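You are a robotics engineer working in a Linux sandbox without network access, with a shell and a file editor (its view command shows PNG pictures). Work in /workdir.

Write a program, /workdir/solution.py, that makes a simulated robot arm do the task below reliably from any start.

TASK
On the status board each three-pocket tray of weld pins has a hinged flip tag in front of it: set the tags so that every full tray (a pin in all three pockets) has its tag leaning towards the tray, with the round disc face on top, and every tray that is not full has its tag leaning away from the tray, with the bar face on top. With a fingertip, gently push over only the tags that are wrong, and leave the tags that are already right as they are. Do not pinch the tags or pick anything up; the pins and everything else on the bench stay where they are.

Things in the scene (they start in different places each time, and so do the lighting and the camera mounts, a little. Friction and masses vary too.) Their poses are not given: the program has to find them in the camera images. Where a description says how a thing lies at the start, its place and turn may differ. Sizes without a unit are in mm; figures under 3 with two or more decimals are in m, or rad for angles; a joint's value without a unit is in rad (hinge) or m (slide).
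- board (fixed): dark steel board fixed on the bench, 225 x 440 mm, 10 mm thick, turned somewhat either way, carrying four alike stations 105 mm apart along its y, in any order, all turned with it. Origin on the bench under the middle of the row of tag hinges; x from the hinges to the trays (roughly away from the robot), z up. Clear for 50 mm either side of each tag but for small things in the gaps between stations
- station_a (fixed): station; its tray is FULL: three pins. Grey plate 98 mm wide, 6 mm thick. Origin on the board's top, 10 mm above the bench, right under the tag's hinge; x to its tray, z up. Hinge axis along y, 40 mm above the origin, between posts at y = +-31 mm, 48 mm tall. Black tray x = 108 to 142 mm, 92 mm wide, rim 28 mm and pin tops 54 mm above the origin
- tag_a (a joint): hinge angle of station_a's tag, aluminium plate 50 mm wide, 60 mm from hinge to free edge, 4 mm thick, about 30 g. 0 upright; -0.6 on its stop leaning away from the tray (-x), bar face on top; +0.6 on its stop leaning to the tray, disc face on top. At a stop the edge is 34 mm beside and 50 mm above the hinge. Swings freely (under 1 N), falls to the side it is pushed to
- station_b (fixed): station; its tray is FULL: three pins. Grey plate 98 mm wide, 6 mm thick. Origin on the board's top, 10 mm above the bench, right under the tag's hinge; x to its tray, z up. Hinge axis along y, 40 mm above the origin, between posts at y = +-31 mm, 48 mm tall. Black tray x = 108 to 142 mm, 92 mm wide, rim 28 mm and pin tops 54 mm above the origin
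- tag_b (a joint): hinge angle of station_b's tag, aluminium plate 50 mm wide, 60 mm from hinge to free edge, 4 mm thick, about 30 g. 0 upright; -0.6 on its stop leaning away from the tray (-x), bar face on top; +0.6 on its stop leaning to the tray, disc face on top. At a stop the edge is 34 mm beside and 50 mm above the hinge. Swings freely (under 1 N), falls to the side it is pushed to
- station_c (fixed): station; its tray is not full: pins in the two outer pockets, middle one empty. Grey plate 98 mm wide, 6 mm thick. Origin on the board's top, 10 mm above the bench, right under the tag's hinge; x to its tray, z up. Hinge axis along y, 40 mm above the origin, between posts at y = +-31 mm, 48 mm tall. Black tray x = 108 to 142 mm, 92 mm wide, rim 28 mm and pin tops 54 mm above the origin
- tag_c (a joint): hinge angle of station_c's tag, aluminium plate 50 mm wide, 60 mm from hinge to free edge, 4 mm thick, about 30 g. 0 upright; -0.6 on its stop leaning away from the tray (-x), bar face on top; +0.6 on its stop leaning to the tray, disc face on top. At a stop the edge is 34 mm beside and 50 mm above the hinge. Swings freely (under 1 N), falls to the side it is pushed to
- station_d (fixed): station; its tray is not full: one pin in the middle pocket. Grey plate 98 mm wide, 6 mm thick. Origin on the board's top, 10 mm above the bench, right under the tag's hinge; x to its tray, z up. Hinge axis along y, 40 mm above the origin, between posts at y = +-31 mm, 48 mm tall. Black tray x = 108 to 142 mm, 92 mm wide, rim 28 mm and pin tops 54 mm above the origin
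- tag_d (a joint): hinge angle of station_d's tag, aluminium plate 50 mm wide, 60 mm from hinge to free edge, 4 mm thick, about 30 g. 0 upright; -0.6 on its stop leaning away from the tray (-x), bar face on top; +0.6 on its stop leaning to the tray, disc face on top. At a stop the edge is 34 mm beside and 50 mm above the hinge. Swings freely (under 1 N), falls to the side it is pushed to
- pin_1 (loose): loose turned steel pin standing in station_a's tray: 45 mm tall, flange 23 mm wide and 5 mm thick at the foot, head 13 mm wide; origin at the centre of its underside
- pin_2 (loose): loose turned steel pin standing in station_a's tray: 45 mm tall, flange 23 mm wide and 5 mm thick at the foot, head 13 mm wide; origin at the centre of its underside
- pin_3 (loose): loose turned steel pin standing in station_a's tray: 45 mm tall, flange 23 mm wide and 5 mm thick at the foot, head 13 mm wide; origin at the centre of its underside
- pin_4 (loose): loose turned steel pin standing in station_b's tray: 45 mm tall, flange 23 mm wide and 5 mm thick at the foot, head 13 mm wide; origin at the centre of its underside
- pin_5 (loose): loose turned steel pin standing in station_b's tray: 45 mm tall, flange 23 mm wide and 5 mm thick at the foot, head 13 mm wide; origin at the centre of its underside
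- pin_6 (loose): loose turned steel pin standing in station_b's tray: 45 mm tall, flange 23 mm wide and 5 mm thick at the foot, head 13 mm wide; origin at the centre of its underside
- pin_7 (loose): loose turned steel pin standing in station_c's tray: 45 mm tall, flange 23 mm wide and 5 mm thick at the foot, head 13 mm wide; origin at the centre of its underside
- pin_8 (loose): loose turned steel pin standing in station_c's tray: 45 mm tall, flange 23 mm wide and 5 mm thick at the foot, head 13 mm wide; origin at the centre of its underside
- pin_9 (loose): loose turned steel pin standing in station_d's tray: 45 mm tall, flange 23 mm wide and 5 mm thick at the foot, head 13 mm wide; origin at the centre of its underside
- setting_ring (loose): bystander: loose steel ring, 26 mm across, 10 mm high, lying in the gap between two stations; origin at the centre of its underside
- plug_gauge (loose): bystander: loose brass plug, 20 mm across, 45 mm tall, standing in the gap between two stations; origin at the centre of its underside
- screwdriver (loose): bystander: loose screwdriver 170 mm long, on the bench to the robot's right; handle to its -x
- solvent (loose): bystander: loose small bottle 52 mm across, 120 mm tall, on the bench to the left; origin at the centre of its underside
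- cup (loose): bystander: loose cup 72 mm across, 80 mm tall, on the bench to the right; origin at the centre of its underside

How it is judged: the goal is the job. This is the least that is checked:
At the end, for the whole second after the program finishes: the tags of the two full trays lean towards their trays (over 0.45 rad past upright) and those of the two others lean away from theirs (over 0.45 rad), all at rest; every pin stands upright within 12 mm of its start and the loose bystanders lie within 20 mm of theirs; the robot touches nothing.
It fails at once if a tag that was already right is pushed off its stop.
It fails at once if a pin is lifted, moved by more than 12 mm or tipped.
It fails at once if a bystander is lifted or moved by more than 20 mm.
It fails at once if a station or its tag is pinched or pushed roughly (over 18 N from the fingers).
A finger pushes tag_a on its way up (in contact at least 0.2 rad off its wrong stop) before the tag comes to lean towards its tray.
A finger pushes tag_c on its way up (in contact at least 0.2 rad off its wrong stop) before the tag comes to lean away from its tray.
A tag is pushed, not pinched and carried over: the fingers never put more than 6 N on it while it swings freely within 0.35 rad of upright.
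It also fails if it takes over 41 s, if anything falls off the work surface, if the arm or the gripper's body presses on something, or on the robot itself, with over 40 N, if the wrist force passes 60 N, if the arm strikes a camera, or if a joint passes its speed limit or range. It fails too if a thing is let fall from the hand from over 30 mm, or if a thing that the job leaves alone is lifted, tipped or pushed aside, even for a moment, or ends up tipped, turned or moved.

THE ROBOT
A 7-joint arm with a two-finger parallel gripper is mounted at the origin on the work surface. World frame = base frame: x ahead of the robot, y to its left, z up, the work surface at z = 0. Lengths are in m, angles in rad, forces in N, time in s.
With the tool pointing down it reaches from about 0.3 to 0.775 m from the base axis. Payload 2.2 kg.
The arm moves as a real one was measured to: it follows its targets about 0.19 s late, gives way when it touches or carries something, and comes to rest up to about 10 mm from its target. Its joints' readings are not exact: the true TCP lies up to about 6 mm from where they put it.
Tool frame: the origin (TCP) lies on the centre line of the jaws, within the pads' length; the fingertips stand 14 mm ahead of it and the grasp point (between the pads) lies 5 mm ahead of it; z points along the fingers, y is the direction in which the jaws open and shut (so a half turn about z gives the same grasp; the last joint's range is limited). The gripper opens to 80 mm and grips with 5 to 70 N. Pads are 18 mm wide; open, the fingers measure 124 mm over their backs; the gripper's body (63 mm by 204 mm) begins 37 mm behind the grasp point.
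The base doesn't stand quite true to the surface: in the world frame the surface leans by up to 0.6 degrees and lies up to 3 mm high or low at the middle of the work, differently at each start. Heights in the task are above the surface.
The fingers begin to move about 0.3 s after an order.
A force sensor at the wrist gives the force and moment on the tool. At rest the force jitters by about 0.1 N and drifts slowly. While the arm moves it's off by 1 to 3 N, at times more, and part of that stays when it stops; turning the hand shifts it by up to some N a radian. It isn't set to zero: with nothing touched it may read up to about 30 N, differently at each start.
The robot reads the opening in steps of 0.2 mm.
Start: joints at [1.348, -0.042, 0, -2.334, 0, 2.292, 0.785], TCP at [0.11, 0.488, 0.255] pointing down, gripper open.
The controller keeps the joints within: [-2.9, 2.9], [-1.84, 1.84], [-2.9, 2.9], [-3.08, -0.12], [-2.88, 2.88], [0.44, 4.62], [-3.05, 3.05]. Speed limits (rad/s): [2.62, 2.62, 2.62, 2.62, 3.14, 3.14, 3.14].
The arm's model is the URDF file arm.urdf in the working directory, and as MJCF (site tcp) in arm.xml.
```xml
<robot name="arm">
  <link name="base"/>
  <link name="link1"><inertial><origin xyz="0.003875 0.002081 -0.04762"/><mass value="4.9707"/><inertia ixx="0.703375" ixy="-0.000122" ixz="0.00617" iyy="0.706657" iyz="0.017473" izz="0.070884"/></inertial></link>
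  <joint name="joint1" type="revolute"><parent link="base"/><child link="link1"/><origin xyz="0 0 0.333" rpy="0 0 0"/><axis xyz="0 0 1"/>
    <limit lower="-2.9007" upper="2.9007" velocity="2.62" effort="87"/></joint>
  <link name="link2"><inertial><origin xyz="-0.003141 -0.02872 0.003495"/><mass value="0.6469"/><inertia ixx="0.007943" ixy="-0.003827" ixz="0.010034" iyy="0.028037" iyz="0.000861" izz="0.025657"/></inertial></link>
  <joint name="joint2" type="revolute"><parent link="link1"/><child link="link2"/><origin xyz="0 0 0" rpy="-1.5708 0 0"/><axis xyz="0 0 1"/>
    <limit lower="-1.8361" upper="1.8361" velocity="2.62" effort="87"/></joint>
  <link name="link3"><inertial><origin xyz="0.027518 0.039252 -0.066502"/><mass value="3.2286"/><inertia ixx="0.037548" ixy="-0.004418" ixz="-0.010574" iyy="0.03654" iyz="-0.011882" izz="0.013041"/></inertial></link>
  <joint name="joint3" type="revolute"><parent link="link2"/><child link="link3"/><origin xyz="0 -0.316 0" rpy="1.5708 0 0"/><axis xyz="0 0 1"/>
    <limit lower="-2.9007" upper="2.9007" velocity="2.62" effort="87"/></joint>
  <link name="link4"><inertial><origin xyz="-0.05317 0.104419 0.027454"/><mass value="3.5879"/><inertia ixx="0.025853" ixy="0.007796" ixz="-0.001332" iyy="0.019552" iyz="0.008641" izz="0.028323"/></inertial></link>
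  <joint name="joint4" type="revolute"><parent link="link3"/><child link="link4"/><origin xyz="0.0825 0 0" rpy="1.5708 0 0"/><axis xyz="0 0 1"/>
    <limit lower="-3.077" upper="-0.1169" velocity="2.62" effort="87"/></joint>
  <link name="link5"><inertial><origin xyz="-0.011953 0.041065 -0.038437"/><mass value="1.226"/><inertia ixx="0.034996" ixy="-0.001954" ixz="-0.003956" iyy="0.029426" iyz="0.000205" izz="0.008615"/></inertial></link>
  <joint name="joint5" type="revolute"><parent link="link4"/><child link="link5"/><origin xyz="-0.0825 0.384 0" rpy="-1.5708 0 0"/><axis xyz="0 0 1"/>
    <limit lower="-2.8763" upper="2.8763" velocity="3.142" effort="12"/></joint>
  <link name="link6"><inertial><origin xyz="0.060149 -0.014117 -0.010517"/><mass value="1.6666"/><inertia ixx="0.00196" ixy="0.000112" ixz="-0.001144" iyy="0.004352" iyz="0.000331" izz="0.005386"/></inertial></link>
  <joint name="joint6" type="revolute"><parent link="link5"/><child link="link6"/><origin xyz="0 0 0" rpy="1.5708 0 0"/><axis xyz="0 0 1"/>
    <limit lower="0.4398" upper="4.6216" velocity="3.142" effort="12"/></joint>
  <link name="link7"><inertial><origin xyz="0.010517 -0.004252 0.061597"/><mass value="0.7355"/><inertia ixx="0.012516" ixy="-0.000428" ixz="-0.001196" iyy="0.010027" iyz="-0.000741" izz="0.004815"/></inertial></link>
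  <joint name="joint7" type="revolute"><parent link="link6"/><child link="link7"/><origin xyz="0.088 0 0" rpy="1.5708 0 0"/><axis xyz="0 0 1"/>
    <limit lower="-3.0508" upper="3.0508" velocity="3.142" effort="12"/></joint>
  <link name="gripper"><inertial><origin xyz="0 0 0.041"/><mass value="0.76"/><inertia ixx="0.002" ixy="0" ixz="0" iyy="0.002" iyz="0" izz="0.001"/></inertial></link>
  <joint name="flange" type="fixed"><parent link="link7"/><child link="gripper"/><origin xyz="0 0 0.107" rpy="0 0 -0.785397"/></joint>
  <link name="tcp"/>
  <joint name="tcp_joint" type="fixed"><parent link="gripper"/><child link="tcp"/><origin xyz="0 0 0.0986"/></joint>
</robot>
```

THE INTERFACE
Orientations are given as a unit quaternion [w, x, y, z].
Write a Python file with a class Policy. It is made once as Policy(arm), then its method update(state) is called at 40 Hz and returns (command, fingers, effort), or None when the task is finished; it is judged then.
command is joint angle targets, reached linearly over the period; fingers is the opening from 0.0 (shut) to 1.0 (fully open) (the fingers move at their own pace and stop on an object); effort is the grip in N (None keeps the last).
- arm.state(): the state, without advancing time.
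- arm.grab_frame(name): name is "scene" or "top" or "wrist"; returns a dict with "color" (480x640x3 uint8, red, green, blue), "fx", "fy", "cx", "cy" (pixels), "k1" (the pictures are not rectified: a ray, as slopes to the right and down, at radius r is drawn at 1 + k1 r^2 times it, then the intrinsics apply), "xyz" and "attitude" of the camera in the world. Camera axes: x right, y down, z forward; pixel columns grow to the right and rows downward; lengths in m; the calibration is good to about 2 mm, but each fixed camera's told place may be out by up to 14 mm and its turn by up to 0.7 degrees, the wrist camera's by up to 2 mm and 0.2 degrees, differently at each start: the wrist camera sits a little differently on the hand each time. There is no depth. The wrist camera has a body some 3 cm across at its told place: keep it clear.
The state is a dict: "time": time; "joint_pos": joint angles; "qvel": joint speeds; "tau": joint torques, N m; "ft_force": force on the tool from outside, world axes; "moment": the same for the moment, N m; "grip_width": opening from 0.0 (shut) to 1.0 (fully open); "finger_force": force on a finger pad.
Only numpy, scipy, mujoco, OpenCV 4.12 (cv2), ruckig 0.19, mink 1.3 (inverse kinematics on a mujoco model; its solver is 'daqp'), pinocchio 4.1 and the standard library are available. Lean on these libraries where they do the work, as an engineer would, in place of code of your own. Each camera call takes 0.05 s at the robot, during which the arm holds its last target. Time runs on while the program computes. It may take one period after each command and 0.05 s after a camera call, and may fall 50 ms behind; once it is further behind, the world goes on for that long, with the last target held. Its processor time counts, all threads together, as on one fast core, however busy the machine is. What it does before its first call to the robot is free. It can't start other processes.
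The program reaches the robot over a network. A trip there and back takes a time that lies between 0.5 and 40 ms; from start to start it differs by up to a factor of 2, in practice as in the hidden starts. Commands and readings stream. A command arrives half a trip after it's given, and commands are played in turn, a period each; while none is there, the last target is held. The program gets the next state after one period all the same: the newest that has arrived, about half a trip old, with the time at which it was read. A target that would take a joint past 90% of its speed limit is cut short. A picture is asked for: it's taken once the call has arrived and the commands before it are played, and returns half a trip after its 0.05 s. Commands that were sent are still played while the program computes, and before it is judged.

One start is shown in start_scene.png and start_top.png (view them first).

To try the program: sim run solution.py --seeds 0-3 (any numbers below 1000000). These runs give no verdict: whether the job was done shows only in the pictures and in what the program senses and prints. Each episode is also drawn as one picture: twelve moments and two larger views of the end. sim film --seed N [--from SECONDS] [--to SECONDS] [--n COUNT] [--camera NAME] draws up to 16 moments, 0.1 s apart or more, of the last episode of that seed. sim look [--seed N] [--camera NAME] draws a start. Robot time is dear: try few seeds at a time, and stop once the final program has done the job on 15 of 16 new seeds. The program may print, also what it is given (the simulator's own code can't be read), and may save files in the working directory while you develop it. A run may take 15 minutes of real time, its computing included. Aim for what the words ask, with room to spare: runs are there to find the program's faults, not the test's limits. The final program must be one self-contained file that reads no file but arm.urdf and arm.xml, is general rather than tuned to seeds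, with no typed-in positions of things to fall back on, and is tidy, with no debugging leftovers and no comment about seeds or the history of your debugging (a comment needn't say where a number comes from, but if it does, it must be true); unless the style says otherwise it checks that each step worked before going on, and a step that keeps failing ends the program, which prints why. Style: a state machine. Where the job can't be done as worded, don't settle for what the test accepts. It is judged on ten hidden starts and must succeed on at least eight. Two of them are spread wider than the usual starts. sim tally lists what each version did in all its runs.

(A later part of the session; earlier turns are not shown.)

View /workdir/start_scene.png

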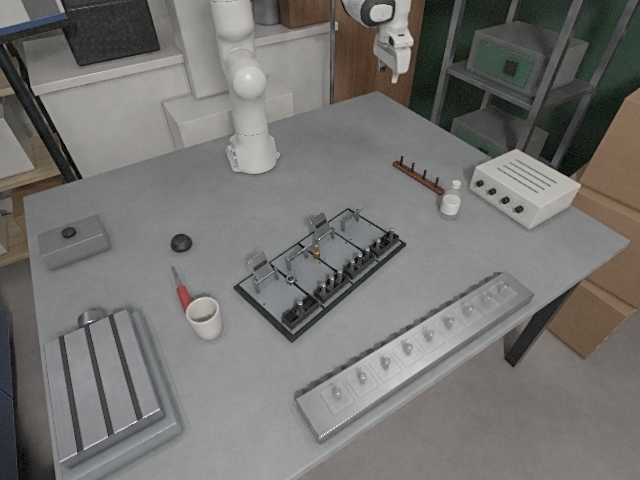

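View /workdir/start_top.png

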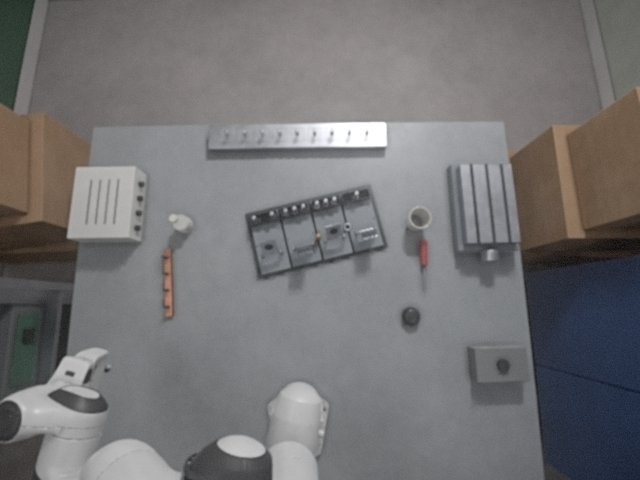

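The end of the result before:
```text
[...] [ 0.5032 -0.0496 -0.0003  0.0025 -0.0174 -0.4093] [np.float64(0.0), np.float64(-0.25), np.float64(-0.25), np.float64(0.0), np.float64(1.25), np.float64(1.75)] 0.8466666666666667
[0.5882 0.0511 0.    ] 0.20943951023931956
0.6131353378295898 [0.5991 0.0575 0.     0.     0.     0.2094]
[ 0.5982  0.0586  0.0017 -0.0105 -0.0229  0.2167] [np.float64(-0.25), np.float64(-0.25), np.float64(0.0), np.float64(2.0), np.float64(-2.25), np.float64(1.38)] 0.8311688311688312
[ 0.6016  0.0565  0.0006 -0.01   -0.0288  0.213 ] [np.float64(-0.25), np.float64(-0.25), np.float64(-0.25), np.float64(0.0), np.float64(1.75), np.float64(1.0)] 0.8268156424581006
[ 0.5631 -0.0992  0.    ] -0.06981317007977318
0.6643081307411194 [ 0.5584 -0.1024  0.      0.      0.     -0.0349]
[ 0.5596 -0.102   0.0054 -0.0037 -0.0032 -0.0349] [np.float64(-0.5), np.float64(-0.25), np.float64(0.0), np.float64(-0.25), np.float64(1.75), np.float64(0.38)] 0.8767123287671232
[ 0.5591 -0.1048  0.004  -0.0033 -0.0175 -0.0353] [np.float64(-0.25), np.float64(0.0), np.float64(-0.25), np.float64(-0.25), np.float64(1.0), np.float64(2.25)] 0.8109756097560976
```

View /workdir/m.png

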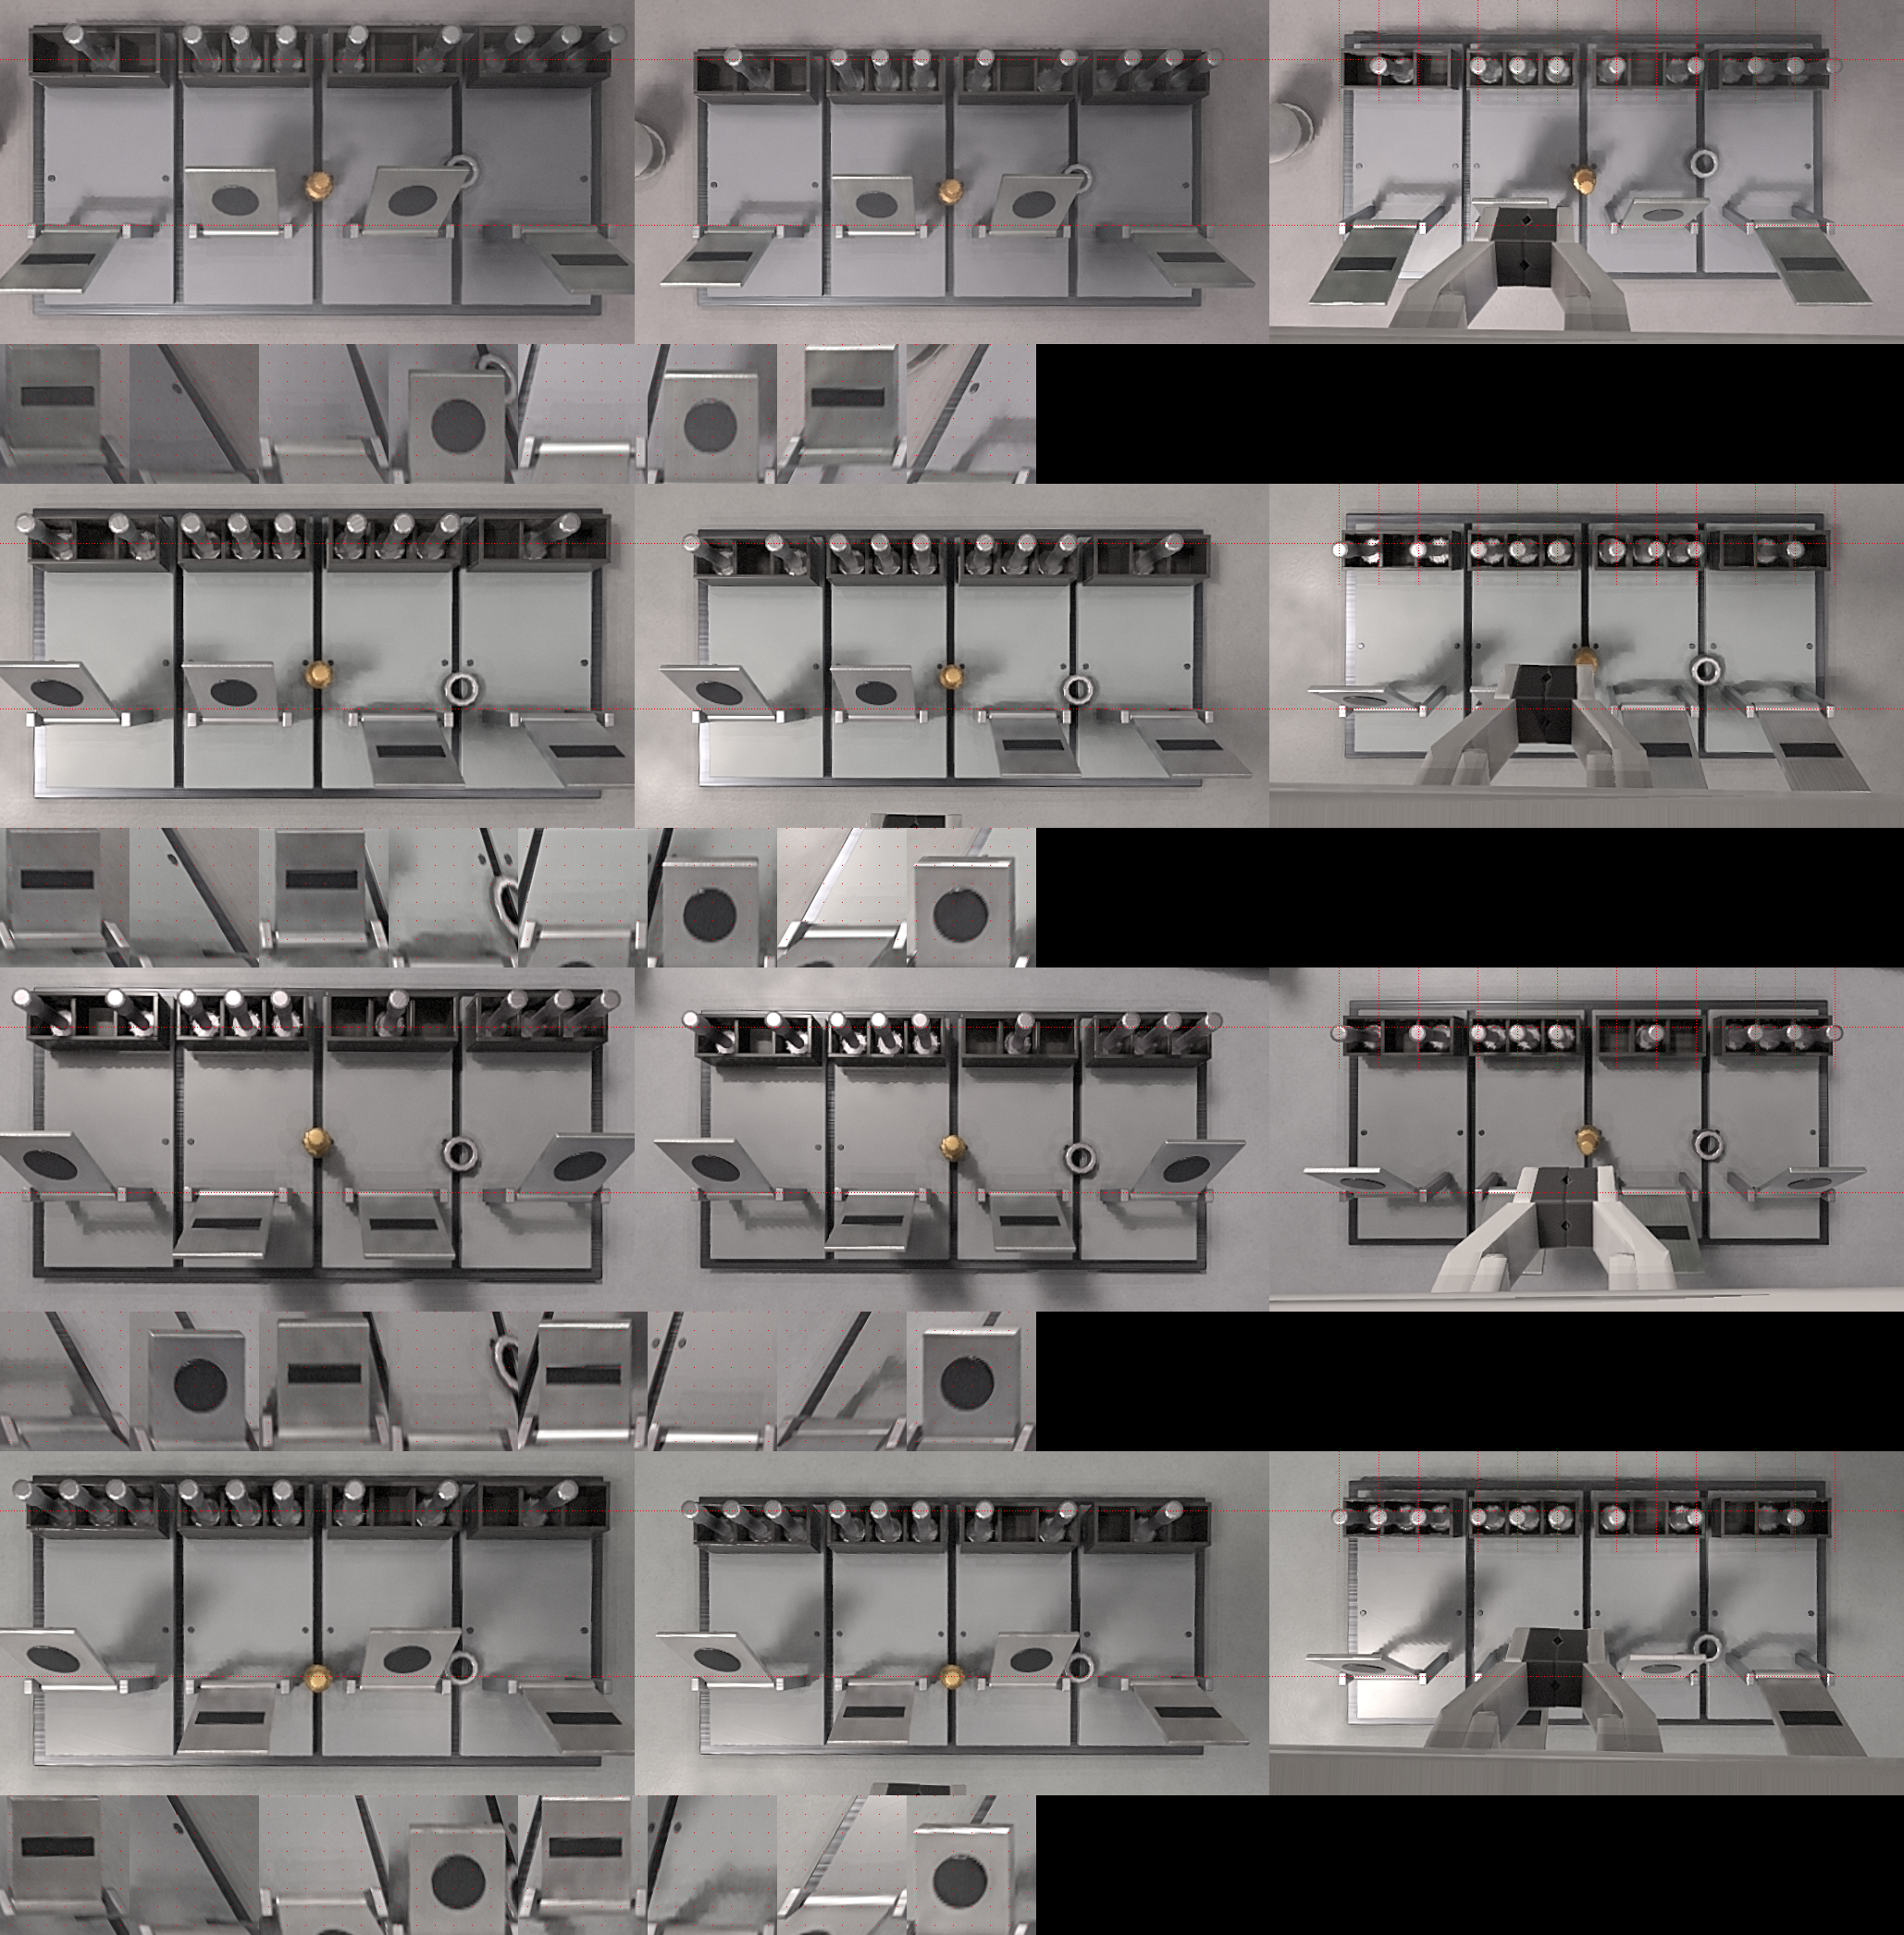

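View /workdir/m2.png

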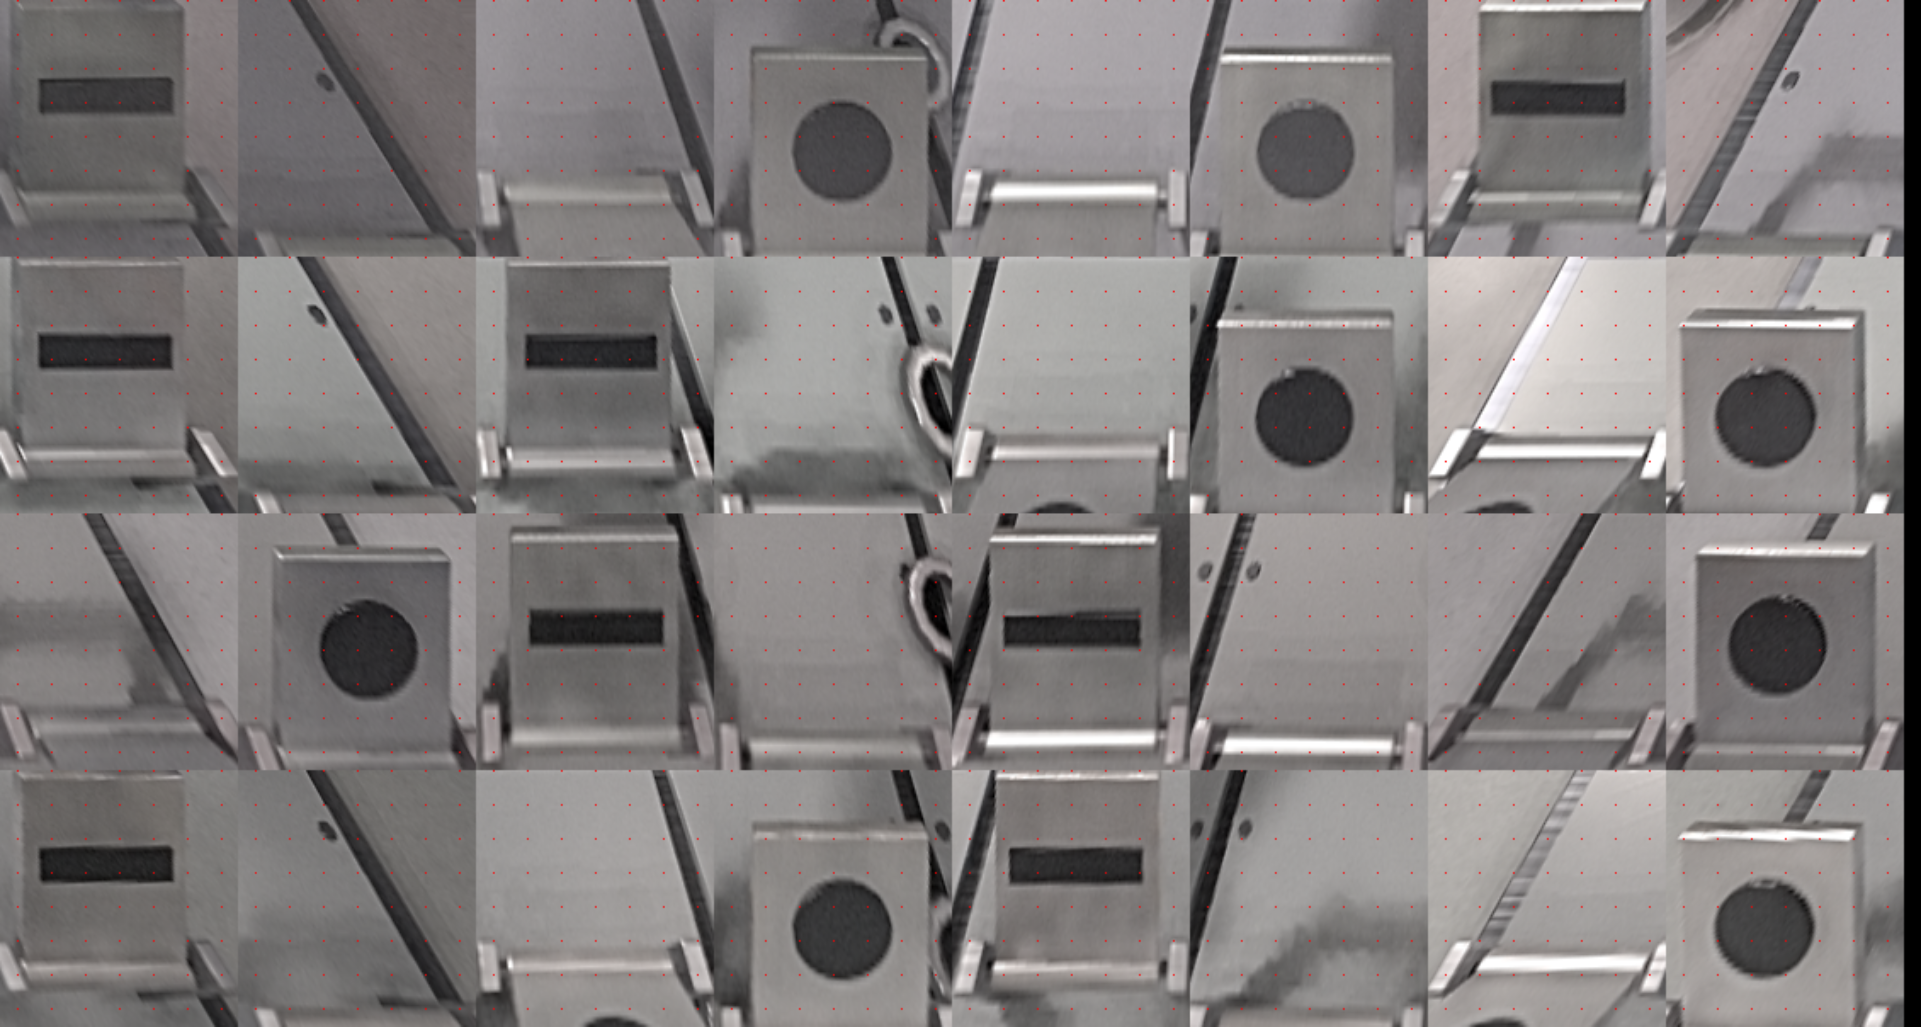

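```bash
cd /workdir; cat > solution.py <<'E'
"""Set the flip tags of the status board to match its trays.

The top camera finds the board roughly. The wrist camera then measures its pose,
counts the pins and reads the tags. Each wrong tag is pushed over with the tip of
the shut fingers, and a fresh look confirms it before the next one is touched.

Lengths are in m. Points are in the board's frame unless they are called world points.
"""
from collections import deque

import cv2
import mink
import mujoco
import numpy as np
import ruckig
from scipy.optimize import least_squares
from scipy.spatial.transform import Rotation

cv2.setNumThreads(1)

# The board. Heights are above the bench.
BOARD_X, BOARD_HALF_Y, BOARD_Z = (-0.065, 0.160), 0.220, 0.010
PLATE_X, PLATE_HALF_Y, PLATE_Z = (-0.055, 0.150), 0.049, 0.016
STATION_Y = 0.105 * (np.arange(4) - 1.5)
TRAY_NEAR_X = 0.108
POCKET_X, POCKET_Y, PIN_TOP_Z = 0.125, (-0.030, 0.0, 0.030), 0.064
PIN_COUNTS = [1, 2, 3, 3]
HINGE_Z, STOP_ANGLE, TAG_HALF_THICKNESS = 0.050, 0.6, 0.002
MARK_FROM_HINGE, DISC_RADIUS, BAR_HALF_SIZE = 0.035, 0.0145, (0.005, 0.020)
TOWARDS, AWAY = 1, -1

# Looking.
MIN_BOARD_MATCH = 0.4
MIN_EDGE_SHARE = 0.4
MIN_MARK_MATCH, MIN_MARK_LEAD = 0.7, 0.15
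PIN_CONTRAST = 0.25
TAG_VIEWPOINT = (0.010, 0.0)
TRAY_VIEWPOINTS = {(2, 3): (0.115, 0.110), (0, 1): (0.115, -0.110)}
VIEW_HEIGHTS = (0.32, 0.36, 0.40, 0.44, 0.48)
VIEW_SHIFTS = ((0.0, 0.0, 0.0), (-0.015, 0.020, 0.020), (0.010, -0.020, 0.040))

# Pushing. Fingertip places as (distance past the hinge in the direction of the push, height).
PUSH_START, PUSH_END = (-0.060, 0.084), (0.004, 0.097)
TRAVEL_Z = 0.140
BOTTLE_SIDE_ROLL = 0.09  # lifts the end of the hand that overhangs the board's left edge
PLACE_TOLERANCE = 0.003
FORCE_LIMIT = 8.0
MAX_TRIES = 3

# The arm. Paces are (speed, acceleration, jerk) limits.
PERIOD, LAG = 0.025, 0.19
FINGERTIP = np.array([0.0, 0.0, 0.014])
SHUT, GRIP_EFFORT = 0.0, 10.0
JOINT_PACE = (1.3, 3.5, 20.0)
FREE_PACE = (0.25, 0.8, 6.0)
LOWER_PACE = (0.08, 0.4, 4.0)
PUSH_PACE = (0.045, 0.3, 4.0)
JOINT_MARGIN = 0.15
TRIM_GAIN, MAX_TRIM = 2.0, 0.015
DEADLINE = 38.0

TOOL_DOWN = np.diag([1.0, -1.0, -1.0])
CAMERA_DOWN = np.array([[0.0, -1.0, 0.0], [-1.0, 0.0, 0.0], [0.0, 0.0, -1.0]])


class StepFailed(Exception):
    """A step did not have the result it should have."""


# ---------------------------------------------------------------- vision

class Board:
    """The board's pose in the world: x, y, z, roll, pitch, yaw."""

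    def __init__(self, pose):
        self.pose = np.asarray(pose, float)
        self.rotation = Rotation.from_euler("xyz", self.pose[3:]).as_matrix()

    def to_world(self, points):
        return np.asarray(points) @ self.rotation.T + self.pose[:3]


class View:
    """A calibrated picture that can be sampled at world points."""

    def __init__(self, frame):
        self.position = np.asarray(frame["xyz"])
        self.rotation = mink.SO3(np.asarray(frame["attitude"], float)).as_matrix()
        self.focal = np.array([frame["fx"], frame["fy"]])
        self.centre = np.array([frame["cx"], frame["cy"]])
        self.k1 = frame["k1"]
        grey = cv2.cvtColor(frame["color"], cv2.COLOR_RGB2GRAY).astype(np.float32)
        self.grey = cv2.GaussianBlur(grey, (0, 0), 0.7)

    def project(self, points):
        rays = (points - self.position) @ self.rotation
        slopes = rays[..., :2] / rays[..., 2:]
        distortion = 1 + self.k1 * (slopes[..., :1] ** 2 + slopes[..., 1:] ** 2)
        return slopes * distortion * self.focal + self.centre

    def contains(self, points):
        pixels = self.project(points)
        return np.all((pixels > 5) & (pixels < np.array(self.grey.shape[::-1]) - 6), axis=-1)

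    def sample(self, points):
        pixels = self.project(points).astype(np.float32)
        values = cv2.remap(self.grey, pixels.reshape(len(pixels), -1, 2), None,
                           cv2.INTER_LINEAR, borderMode=cv2.BORDER_REPLICATE)
        return values.reshape(pixels.shape[:-1])

    def sample_log(self, points):
        """Log brightness, whose differences depend little on the strength of the light."""
        return np.log(self.sample(points) + 10.0)


def span(low, high, step):
    return np.arange(low, high + step / 2, step)


def grid(xs, ys, z=0.0):
    x, y = np.meshgrid(xs, ys, indexing="ij")
    return np.stack([x, y, np.full_like(x, z)], axis=-1)


def match_board(view, centre, reach, yaws, step):
    """Find the pattern of dark board and grey plates within reach of a world x, y."""
    xs = span(BOARD_X[0] - 0.02, BOARD_X[1] + 0.02, step)
    ys = span(-BOARD_HALF_Y - 0.02, BOARD_HALF_Y + 0.02, step)

    def box(x_range, y_mid, y_half):
        inside_x = np.minimum(xs - x_range[0], x_range[1] - xs)
        inside_y = y_half - abs(ys - y_mid)
        return np.outer(np.clip(inside_x / step + 0.5, 0, 1), np.clip(inside_y / step + 0.5, 0, 1))

    plates = sum(box((PLATE_X[0], TRAY_NEAR_X), y, PLATE_HALF_Y) for y in STATION_Y)
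    pattern = 1.0 - 0.7 * box(BOARD_X, 0.0, BOARD_HALF_Y) + 0.6 * plates
    pattern = cv2.GaussianBlur(pattern.astype(np.float32), (0, 0), 0.7)

    area = grid(span(xs[0] - reach, xs[-1] + reach, step),
                span(ys[0] - reach, ys[-1] + reach, step), PLATE_Z)
    matches = []
    for yaw in yaws:
        trial = Board([*centre, 0.0, 0.0, 0.0, yaw])
        scores = cv2.matchTemplate(view.sample(trial.to_world(area)), pattern, cv2.TM_CCOEFF_NORMED)
        _, score, _, (column, row) = cv2.minMaxLoc(scores)
        origin = trial.to_world([row * step - reach, column * step - reach, 0.0])
        matches.append((score, [*origin, 0.0, 0.0, yaw]))
    score, pose = max(matches)
    if score < MIN_BOARD_MATCH:
        raise StepFailed(f"the board was not found (best match {score:.2f})")
    return Board(pose)


def outline(x_range, y_mid, y_half, z):
    """Points along the sides of a level rectangle, and their outward normals."""
    xs = span(x_range[0] + 0.008, TRAY_NEAR_X - 0.008, 0.012)
    ys = y_mid + span(0.009 - y_half, y_half - 0.009, 0.010)
    sides = [(grid(xs, [y_mid - y_half], z), (0, -1, 0)), (grid(xs, [y_mid + y_half], z), (0, 1, 0)),
             (grid([x_range[0]], ys, z), (-1, 0, 0)), (grid([x_range[1]], ys, z), (1, 0, 0))]
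    return np.array([(point, normal) for points, normal in sides for point in points.reshape(-1, 3)])


def fit_board(view, board):
    """Refine the board's pose on the edges of the four plates and of the board itself."""
    plates = np.concatenate([outline(PLATE_X, y, PLATE_HALF_Y, PLATE_Z) for y in STATION_Y])
    plates[:, 1] *= -1  # every normal points from dark to light
    rim = outline(BOARD_X, 0.0, BOARD_HALF_Y, BOARD_Z)[::2]  # sparser, as shadows can widen it
    points, normals = np.concatenate([plates, rim]).transpose(1, 0, 2)
    camera_x = (view.position - board.pose[:3]) @ board.rotation[:, 0]
    behind_trays = (points[:, 0] > POCKET_X) & (camera_x < TRAY_NEAR_X / 2)
    visible = view.contains(board.to_world(points)) & ~behind_trays
    points, normals = points[visible], normals[visible]

    def misfit(pose, model, pixels, directions):
        errors = view.project(Board(pose).to_world(model)) - pixels
        return np.r_[np.sum(errors * directions, axis=1), pose[3:5] / 0.01]

    for reach in (0.010, 0.005, 0.003):
        offsets = span(-reach, reach, 0.00025)
        profiles = view.sample_log(board.to_world(points[:, None] + normals[:, None] * offsets[:, None]))
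        rises = profiles[:, 6:] - profiles[:, :-6]
        found = rises.max(axis=1) > 0.08
        if found.sum() < 30:
            raise StepFailed("the board's edges are not visible")
        edges = (points + normals * offsets[3 + rises.argmax(axis=1), None])[found]
        pixels = view.project(board.to_world(edges))
        directions = view.project(board.to_world(edges + 0.001 * normals[found])) - pixels
        directions /= np.linalg.norm(directions, axis=1, keepdims=True)
        fit = least_squares(misfit, board.pose, args=(points[found], pixels, directions),
                            loss="cauchy", f_scale=reach / 0.004, max_nfev=20)
        board = Board(fit.x)
    share = np.sum(abs(fit.fun[:-2]) < 1.5) / len(points)
    if share < MIN_EDGE_SHARE:
        raise StepFailed(f"only {share:.0%} of the board's edges fit its model")
    return board


def mark_match(view, board, station, lean):
    """How well the picture shows the mark that is on top when the tag rests on that stop."""
    step, slack = 0.001, 0.010
    along, across, _ = grid(span(-0.018, 0.018, step), span(-0.023, 0.023, step)).transpose(2, 0, 1)
    if lean == TOWARDS:
        mark = np.hypot(along, across) < DISC_RADIUS
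    else:
        mark = (abs(along) < BAR_HALF_SIZE[0]) & (abs(across) < BAR_HALF_SIZE[1])
    pattern = cv2.GaussianBlur((~mark).astype(np.float32), (0, 0), 0.8)
    face = grid(MARK_FROM_HINGE + span(along.min() - slack, along.max() + slack, step),
                span(across.min() - slack, across.max() + slack, step), lean * TAG_HALF_THICKNESS)
    tilt = Rotation.from_euler("y", lean * STOP_ANGLE - np.pi / 2).as_matrix()
    patch = view.sample(board.to_world(face @ tilt.T + [0.0, STATION_Y[station], HINGE_Z]))
    return float(cv2.matchTemplate(patch, pattern, cv2.TM_CCOEFF_NORMED).max())


def read_tag(view, board, station):
    disc, bar = (mark_match(view, board, station, lean) for lean in (TOWARDS, AWAY))
    if max(disc, bar) < MIN_MARK_MATCH or abs(disc - bar) < MIN_MARK_LEAD:
        raise StepFailed(f"tag {station} cannot be read (disc {disc:.2f}, bar {bar:.2f})")
    return TOWARDS if disc > bar else AWAY


def head_contrast(view, board, y):
    """How much a pin's head over the pocket at y stands out, along most of its rim."""
    shifts = span(-0.004, 0.004, 0.001)
    centres = grid(POCKET_X + shifts, y + shifts, PIN_TOP_Z).reshape(-1, 1, 1, 3)
    angles = np.linspace(0.0, 2 * np.pi, 24, endpoint=False)
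    spokes = np.stack([np.cos(angles), np.sin(angles), np.zeros_like(angles)], axis=-1)
    radii = np.array([0.0015, 0.003, 0.0045, 0.0065, 0.0075, 0.0085, 0.0105, 0.013])
    values = view.sample_log(board.to_world(centres + spokes[:, None] * radii[:, None]))
    contrast = values[..., :3].mean(axis=-1) - values[..., 3:].min(axis=-1)
    return float(np.quantile(contrast, 0.25, axis=1).max())


def count_pins(view, board, station):
    return sum(head_contrast(view, board, STATION_Y[station] + y) > PIN_CONTRAST for y in POCKET_Y)


# ---------------------------------------------------------------- motion

def progress(distance, pace):
    """Fractions from 0 to 1, one each period, of a jerk-limited move over a distance."""
    distance = max(distance, 1e-4)
    move, trajectory = ruckig.InputParameter(1), ruckig.Trajectory(1)
    move.current_position, move.target_position = [0.0], [distance]
    move.max_velocity, move.max_acceleration, move.max_jerk = ([limit] for limit in pace)
    ruckig.Ruckig(1).calculate(move, trajectory)
    times = np.linspace(0.0, trajectory.duration, int(trajectory.duration / PERIOD) + 2)
    return [trajectory.at_time(time)[0][0] / distance for time in times[1:]]


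class Mover:
    """Moves the fingertip in the world. A move is a generator that yields once each period."""

    def __init__(self):
        model = mujoco.MjModel.from_xml_path("arm.xml")
        self.configuration = mink.Configuration(model)
        self.tool_task = mink.FrameTask("tcp", "site", 1.0, 0.2, lm_damping=0.1)
        self.elbow_task = mink.PostureTask(model, [0, 0, 0.01, 0, 0, 0, 0])
        self.elbow_task.set_target(np.zeros(7))
        self.limits = [mink.ConfigurationLimit(model, min_distance_from_limits=JOINT_MARGIN)]
        self.state = self.command = self.tip = self.rotation = None
        self.trim = np.zeros(3)
        self.recent_tips = deque(maxlen=round(LAG / PERIOD) + 1)
        self.recent_forces = deque(maxlen=3)

    def observe(self, state):
        self.state = state
        self.recent_forces.append(state["ft_force"])
        if self.command is None:
            self.halt()

    def force(self):
        return np.mean(self.recent_forces, axis=0)

    def pose(self, joints):
        self.configuration.update(np.asarray(joints))
        tcp = self.configuration.get_transform_frame_to_world("tcp", "site")
        rotation = tcp.rotation().as_matrix()
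        return tcp.translation() + rotation @ FINGERTIP, rotation

    def measured_pose(self):
        return self.pose(self.state["joint_pos"])

    def solve(self, tip, rotation, iterations):
        self.configuration.update(self.command)
        self.tool_task.set_target(mink.SE3.from_rotation_and_translation(
            mink.SO3.from_matrix(rotation), tip - rotation @ FINGERTIP))
        for _ in range(iterations):
            change = mink.solve_ik(self.configuration, [self.tool_task, self.elbow_task],
                                   1.0, "daqp", damping=1e-4, limits=self.limits)
            self.configuration.integrate_inplace(change, 1.0)
        return self.configuration.q

    def joints_for(self, tip, rotation):
        """The joint angles for a pose, or None if it is out of reach."""
        joints = self.solve(tip, rotation, 25)
        return joints if np.linalg.norm(self.pose(joints)[0] - tip) < 0.002 else None

    def rest_at(self, joints):
        self.command = np.array(joints)
        self.tip, self.rotation = self.pose(joints)
        self.trim = np.zeros(3)
        self.recent_tips.clear()

    def halt(self):
        """Take the present place as the target, so that the arm stops pressing."""
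        self.rest_at(self.state["joint_pos"])

    def wait(self, seconds):
        for _ in range(round(seconds / PERIOD)):
            yield

    def swing(self, joints):
        """Move through free space, straight in the joints."""
        start = self.command
        for fraction in progress(abs(joints - start).max(), JOINT_PACE):
            self.command = start + fraction * (joints - start)
            yield
        self.rest_at(joints)
        yield from self.wait(LAG)

    def come_to_rest(self):
        for _ in self.wait(1.5):
            if abs(np.asarray(self.state["qvel"])).max() < 0.02:
                return
            yield
        raise StepFailed("the arm did not come to rest")

    def track(self, tip):
        """Aim at a point, integrating away the error that joint friction leaves."""
        self.tip = tip
        self.recent_tips.append(tip)
        error = self.recent_tips[0] - self.measured_pose()[0]
        self.trim = np.clip(self.trim + TRIM_GAIN * PERIOD * error, -MAX_TRIM, MAX_TRIM)
        self.command = self.solve(tip + self.trim, self.rotation, 2)

    def line(self, goal, pace, tolerance=PLACE_TOLERANCE, force_limit=np.inf):
        """Move straight to a point and wait for the fingertip to get there."""
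        start, force_at_start = self.tip, self.force()
        fractions = progress(np.linalg.norm(goal - start), pace)
        for index, fraction in enumerate(fractions + [1.0] * round(2.0 / PERIOD)):
            if np.linalg.norm(self.force() - force_at_start) > force_limit:
                raise StepFailed("the fingertip met an obstacle")
            miss = np.linalg.norm(goal - self.measured_pose()[0])
            if index >= len(fractions) and miss < tolerance:
                return
            self.track(start + fraction * (goal - start))
            yield
        raise StepFailed(f"the fingertip stopped {1000 * miss:.0f} mm from its goal")


# ---------------------------------------------------------------- state machine

class Policy:
    """Each state is a generator that yields once each period and returns the next state.

    locate_board -> measure_board -> read_trays -> read_tags -> end, if all tags are right
    read_tags -> approach -> lower -> push -> lift -> read_tags

    A state that fails leads to recover and, after MAX_TRIES failures, to the end.
    """

    def __init__(self, arm):
        self.arm = arm
        self.mover = Mover()
        self.mover.observe(arm.state())
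        tip, rotation = self.mover.measured_pose()
        camera = View(arm.grab_frame("wrist"))
        self.camera_offset = rotation.T @ (camera.position - tip)
        self.camera_rotation = rotation.T @ camera.rotation

        self.board = None
        self.wanted = None   # the lean that each tag should have
        self.station = None  # the station being worked on
        self.pushes = [0] * len(STATION_Y)
        self.failures = {}
        self.resume = None
        self.giving_up = False
        self.enter(self.locate_board)

    def update(self, state):
        self.mover.observe(state)
        if state["time"] > DEADLINE and not self.giving_up:
            self.give_up("out of time")
        while self.current is not None:
            try:
                next(self.running)
                return self.mover.command, SHUT, GRIP_EFFORT
            except StopIteration as finished:
                self.enter(finished.value)
            except StepFailed as failure:
                self.on_failure(failure)
        return None

    def enter(self, state):
        self.current = state
        self.running = state() if state else None

    def on_failure(self, failure):
        failed = self.current
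        self.failures[failed] = self.failures.get(failed, 0) + 1
        if self.failures[failed] >= MAX_TRIES:
            self.give_up(f"{failed.__name__} keeps failing: {failure}")
            return
        print(f"{failed.__name__} failed, trying again: {failure}")
        restarts = {self.locate_board: self.locate_board, self.measure_board: self.measure_board,
                    self.read_trays: self.read_trays}
        self.resume = restarts.get(failed, self.read_tags)
        self.enter(self.recover)

    def give_up(self, reason):
        print(f"Giving up: {reason}")
        self.giving_up, self.resume = True, None
        self.enter(self.recover)

    def look_from(self, viewpoint):
        """Take a wrist picture straight down on a point, a little aside of it after a failure."""
        shift = np.array(VIEW_SHIFTS[self.failures.get(self.current, 0)])
        rotation = self.board.rotation @ CAMERA_DOWN @ self.camera_rotation.T
        for height in VIEW_HEIGHTS:
            camera = self.board.to_world(shift + [*viewpoint, height])
            joints = self.mover.joints_for(camera - rotation @ self.camera_offset, rotation)
            if joints is not None:
                yield from self.mover.swing(joints)
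                yield from self.mover.come_to_rest()
                return View(self.arm.grab_frame("wrist"))
        raise StepFailed("the camera cannot be brought over the board")

    def push_point(self, distance, height):
        return self.board.to_world([self.wanted[self.station] * distance, STATION_Y[self.station], height])

    def locate_board(self):
        yield
        view = View(self.arm.grab_frame("top"))
        axis = view.rotation[:, 2]
        middle = view.position - axis * view.position[2] / axis[2]
        self.board = match_board(view, middle[:2], 0.35, np.radians(span(-60, 60, 2)), 0.005)
        return self.measure_board

    def measure_board(self):
        view = yield from self.look_from(TAG_VIEWPOINT)
        yaws = self.board.pose[5] + np.radians(span(-5, 5, 1))
        self.board = fit_board(view, match_board(view, self.board.pose[:2], 0.06, yaws, 0.003))
        return self.read_trays

    def read_trays(self):
        counts = [0] * len(STATION_Y)
        for stations, viewpoint in TRAY_VIEWPOINTS.items():
            view = yield from self.look_from(viewpoint)
            board = fit_board(view, self.board)
            for station in stations:
                counts[station] = count_pins(view, board, station)
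        if sorted(counts) != PIN_COUNTS:
            raise StepFailed(f"the pin counts {counts} are not those of this board")
        print(f"Pins in the trays, from right to left: {counts}")
        self.wanted = [TOWARDS if count == len(POCKET_Y) else AWAY for count in counts]
        return self.read_tags

    def read_tags(self):
        view = yield from self.look_from(TAG_VIEWPOINT)
        self.board = fit_board(view, self.board)
        wrong = [station for station, lean in enumerate(self.wanted)
                 if read_tag(view, self.board, station) != lean]
        if not wrong:
            print("Done: every tag matches its tray")
            return None
        self.station = wrong[0]
        if self.pushes[self.station] >= MAX_TRIES:
            print(f"Giving up: tag {self.station} is still wrong after {MAX_TRIES} pushes")
            return None
        print(f"Wrong tags: {wrong}")
        return self.approach

    def approach(self):
        if self.mover.state["grip_width"] > 0.05:
            raise StepFailed("the fingers are not shut")
        roll = BOTTLE_SIDE_ROLL if self.station == len(STATION_Y) - 1 else 0.0
        rotation = self.board.rotation @ Rotation.from_euler("x", roll).as_matrix() @ TOOL_DOWN
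        above = self.push_point(PUSH_START[0], TRAVEL_Z)
        joints = self.mover.joints_for(above, rotation)
        if joints is None:
            raise StepFailed(f"tag {self.station} is out of reach")
        yield from self.mover.swing(joints)
        yield from self.mover.line(above, FREE_PACE)
        return self.lower

    def lower(self):
        yield from self.mover.line(self.push_point(*PUSH_START), LOWER_PACE, force_limit=FORCE_LIMIT)
        return self.push

    def push(self):
        """Rise with the tag's edge until it is past upright and falls on by itself."""
        self.pushes[self.station] += 1
        yield from self.mover.line(self.push_point(*PUSH_END), PUSH_PACE, force_limit=FORCE_LIMIT)
        return self.lift

    def lift(self):
        yield from self.mover.line(self.push_point(PUSH_END[0], TRAVEL_Z), FREE_PACE, tolerance=0.015)
        return self.read_tags

    def recover(self):
        """Stop, rise clear of the tags if among them, and go on with the state to resume."""
        self.mover.halt()
        yield from self.mover.wait(2 * LAG)
        tip = self.mover.tip
        if self.station is not None and tip[2] < TRAVEL_Z:
            back = self.push_point(-0.008, 0.0) - self.push_point(0.0, 0.0)
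            for goal in (tip + back, np.r_[(tip + back)[:2], TRAVEL_Z]):
                yield from self.mover.line(goal, FREE_PACE, tolerance=np.inf)
            yield from self.mover.wait(LAG)
        return self.resume
E
cat > tail.py <<'E'

# ---- development instrumentation
import pickle as _pk
_Base=Policy
class _Arm:
    def __init__(s,a): s.a=a; s.frames=[]; s.pol=None
    def state(s): return s.a.state()
    def grab_frame(s,n):
        f=s.a.grab_frame(n); p=s.pol
        s.frames.append((n,f,p.current.__name__ if p else None,p.board.pose if p and p.board else None)); return f
class Policy(_Base):
    def __init__(s,arm):
        a=_Arm(arm); super().__init__(a); a.pol=s; s.log=[]
    def update(s,st):
        r=super().update(st)
        s.log.append((st,s.current.__name__ if s.current else None,s.mover.command,s.mover.tip,s.board.pose if s.board else None,s.station,s.wanted))
        if r is None:
            n='data/r_%d.pkl'%(abs(s.arm.frames[1][1]['xyz'][0])*1e7); print(n)
            _pk.dump(dict(frames=s.arm.frames,log=s.log),open(n,'wb'))
        return r
E
cat > t.py <<'E'
from solution import *
import glob,pickle,time
np.set_printoptions(precision=3,suppress=True,linewidth=200)
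for f in sorted(glob.glob('data/c_*')):
    d=pickle.load(open(f,'rb'));t=time.time()
    b=match_board(View(d['top']),(.5,0),.35,np.radians(span(-60,60,2)),.005);print(b.pose,time.time()-t)
    for k,fr in enumerate(d['views']):
        v=View(fr);t=time.time()
        if k==0:b=match_board(v,b.pose[:2],.06,b.pose[5]+np.radians(span(-5,5,1)),.003);print(b.pose)
        b=fit_board(v,b);print(b.pose,time.time()-t)
        if k==0:print(np.array([[mark_match(v,b,s,l) for s in range(4)] for l in(1,-1)]))
        print(np.array([head_contrast(v,b,y+p) for y in STATION_Y for p in POCKET_Y]))
E
python t.py
```

```text
[0.441 0.106 0.    0.    0.    0.175] 0.16973471641540527
[0.456 0.088 0.    0.    0.    0.192]
[ 0.457  0.089  0.003 -0.005 -0.009  0.19 ] 0.03723645210266113
[[0.35  0.968 0.98  0.205]
 [0.964 0.128 0.066 0.959]]
[0.218 0.62  0.667 0.666 0.018 0.675 0.674 0.634 0.613 0.054 0.677 0.014]
[ 0.458  0.086  0.002 -0.007 -0.005  0.189] 0.013837575912475586
[0.153 0.842 0.683 0.886 0.16  0.931 1.143 1.083 1.007 0.502 1.125 0.102]
[ 0.507 -0.042  0.     0.     0.    -0.454] 0.16159272193908691
[ 0.499 -0.046  0.     0.     0.    -0.401]
[ 0.5   -0.045  0.001  0.002 -0.007 -0.409] 0.03244304656982422
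[[ 0.306  0.107  0.978  0.979]
 [ 0.979  0.967  0.043 -0.007]]
[0.005 0.901 0.245 0.839 0.821 0.818 0.844 0.858 0.862 0.872 0.292 0.29 ]
[ 0.499 -0.048  0.     0.001 -0.013 -0.409] 0.01270294189453125
[-0.004  1.55   0.701  1.072  1.121  1.498  1.695  1.362  1.352  1.465  0.989  0.499]
[0.587 0.049 0.    0.    0.    0.209] 0.15941882133483887
[0.594 0.057 0.    0.    0.    0.227]
[ 0.596  0.058  0.002 -0.01  -0.023  0.214] 0.031708478927612305
[[ 0.967 -0.118  0.192  0.973]
 [ 0.327  0.984  0.968  0.129]]
[ 0.214  0.823  0.812  0.017  0.905 -0.009  0.827  0.738  0.71   0.668  0.128  0.48 ]
[ 0.597  0.056  0.001 -0.01  -0.023  0.214] 0.011421442031860352
[0.408 1.082 0.967 0.252 1.197 0.273 1.787 1.07  1.339 1.365 0.985 0.385]
[ 0.558 -0.099  0.     0.     0.    -0.07 ] 0.15282177925109863
[ 0.555 -0.102  0.     0.     0.    -0.035]
[ 0.555 -0.102  0.006 -0.003 -0.016 -0.037] 0.034119367599487305
[[0.484 0.986 0.256 0.976]
 [0.977 0.017 0.984 0.088]]
[-0.017  1.08   0.206  0.973  0.072  0.968  1.002  0.932  0.952  0.962  0.884  0.243]
[ 0.554 -0.104  0.005 -0.005 -0.012 -0.037] 0.013028860092163086
[0.022 1.451 0.569 1.078 0.335 1.686 1.841 1.188 1.127 1.085 1.556 0.334]
```

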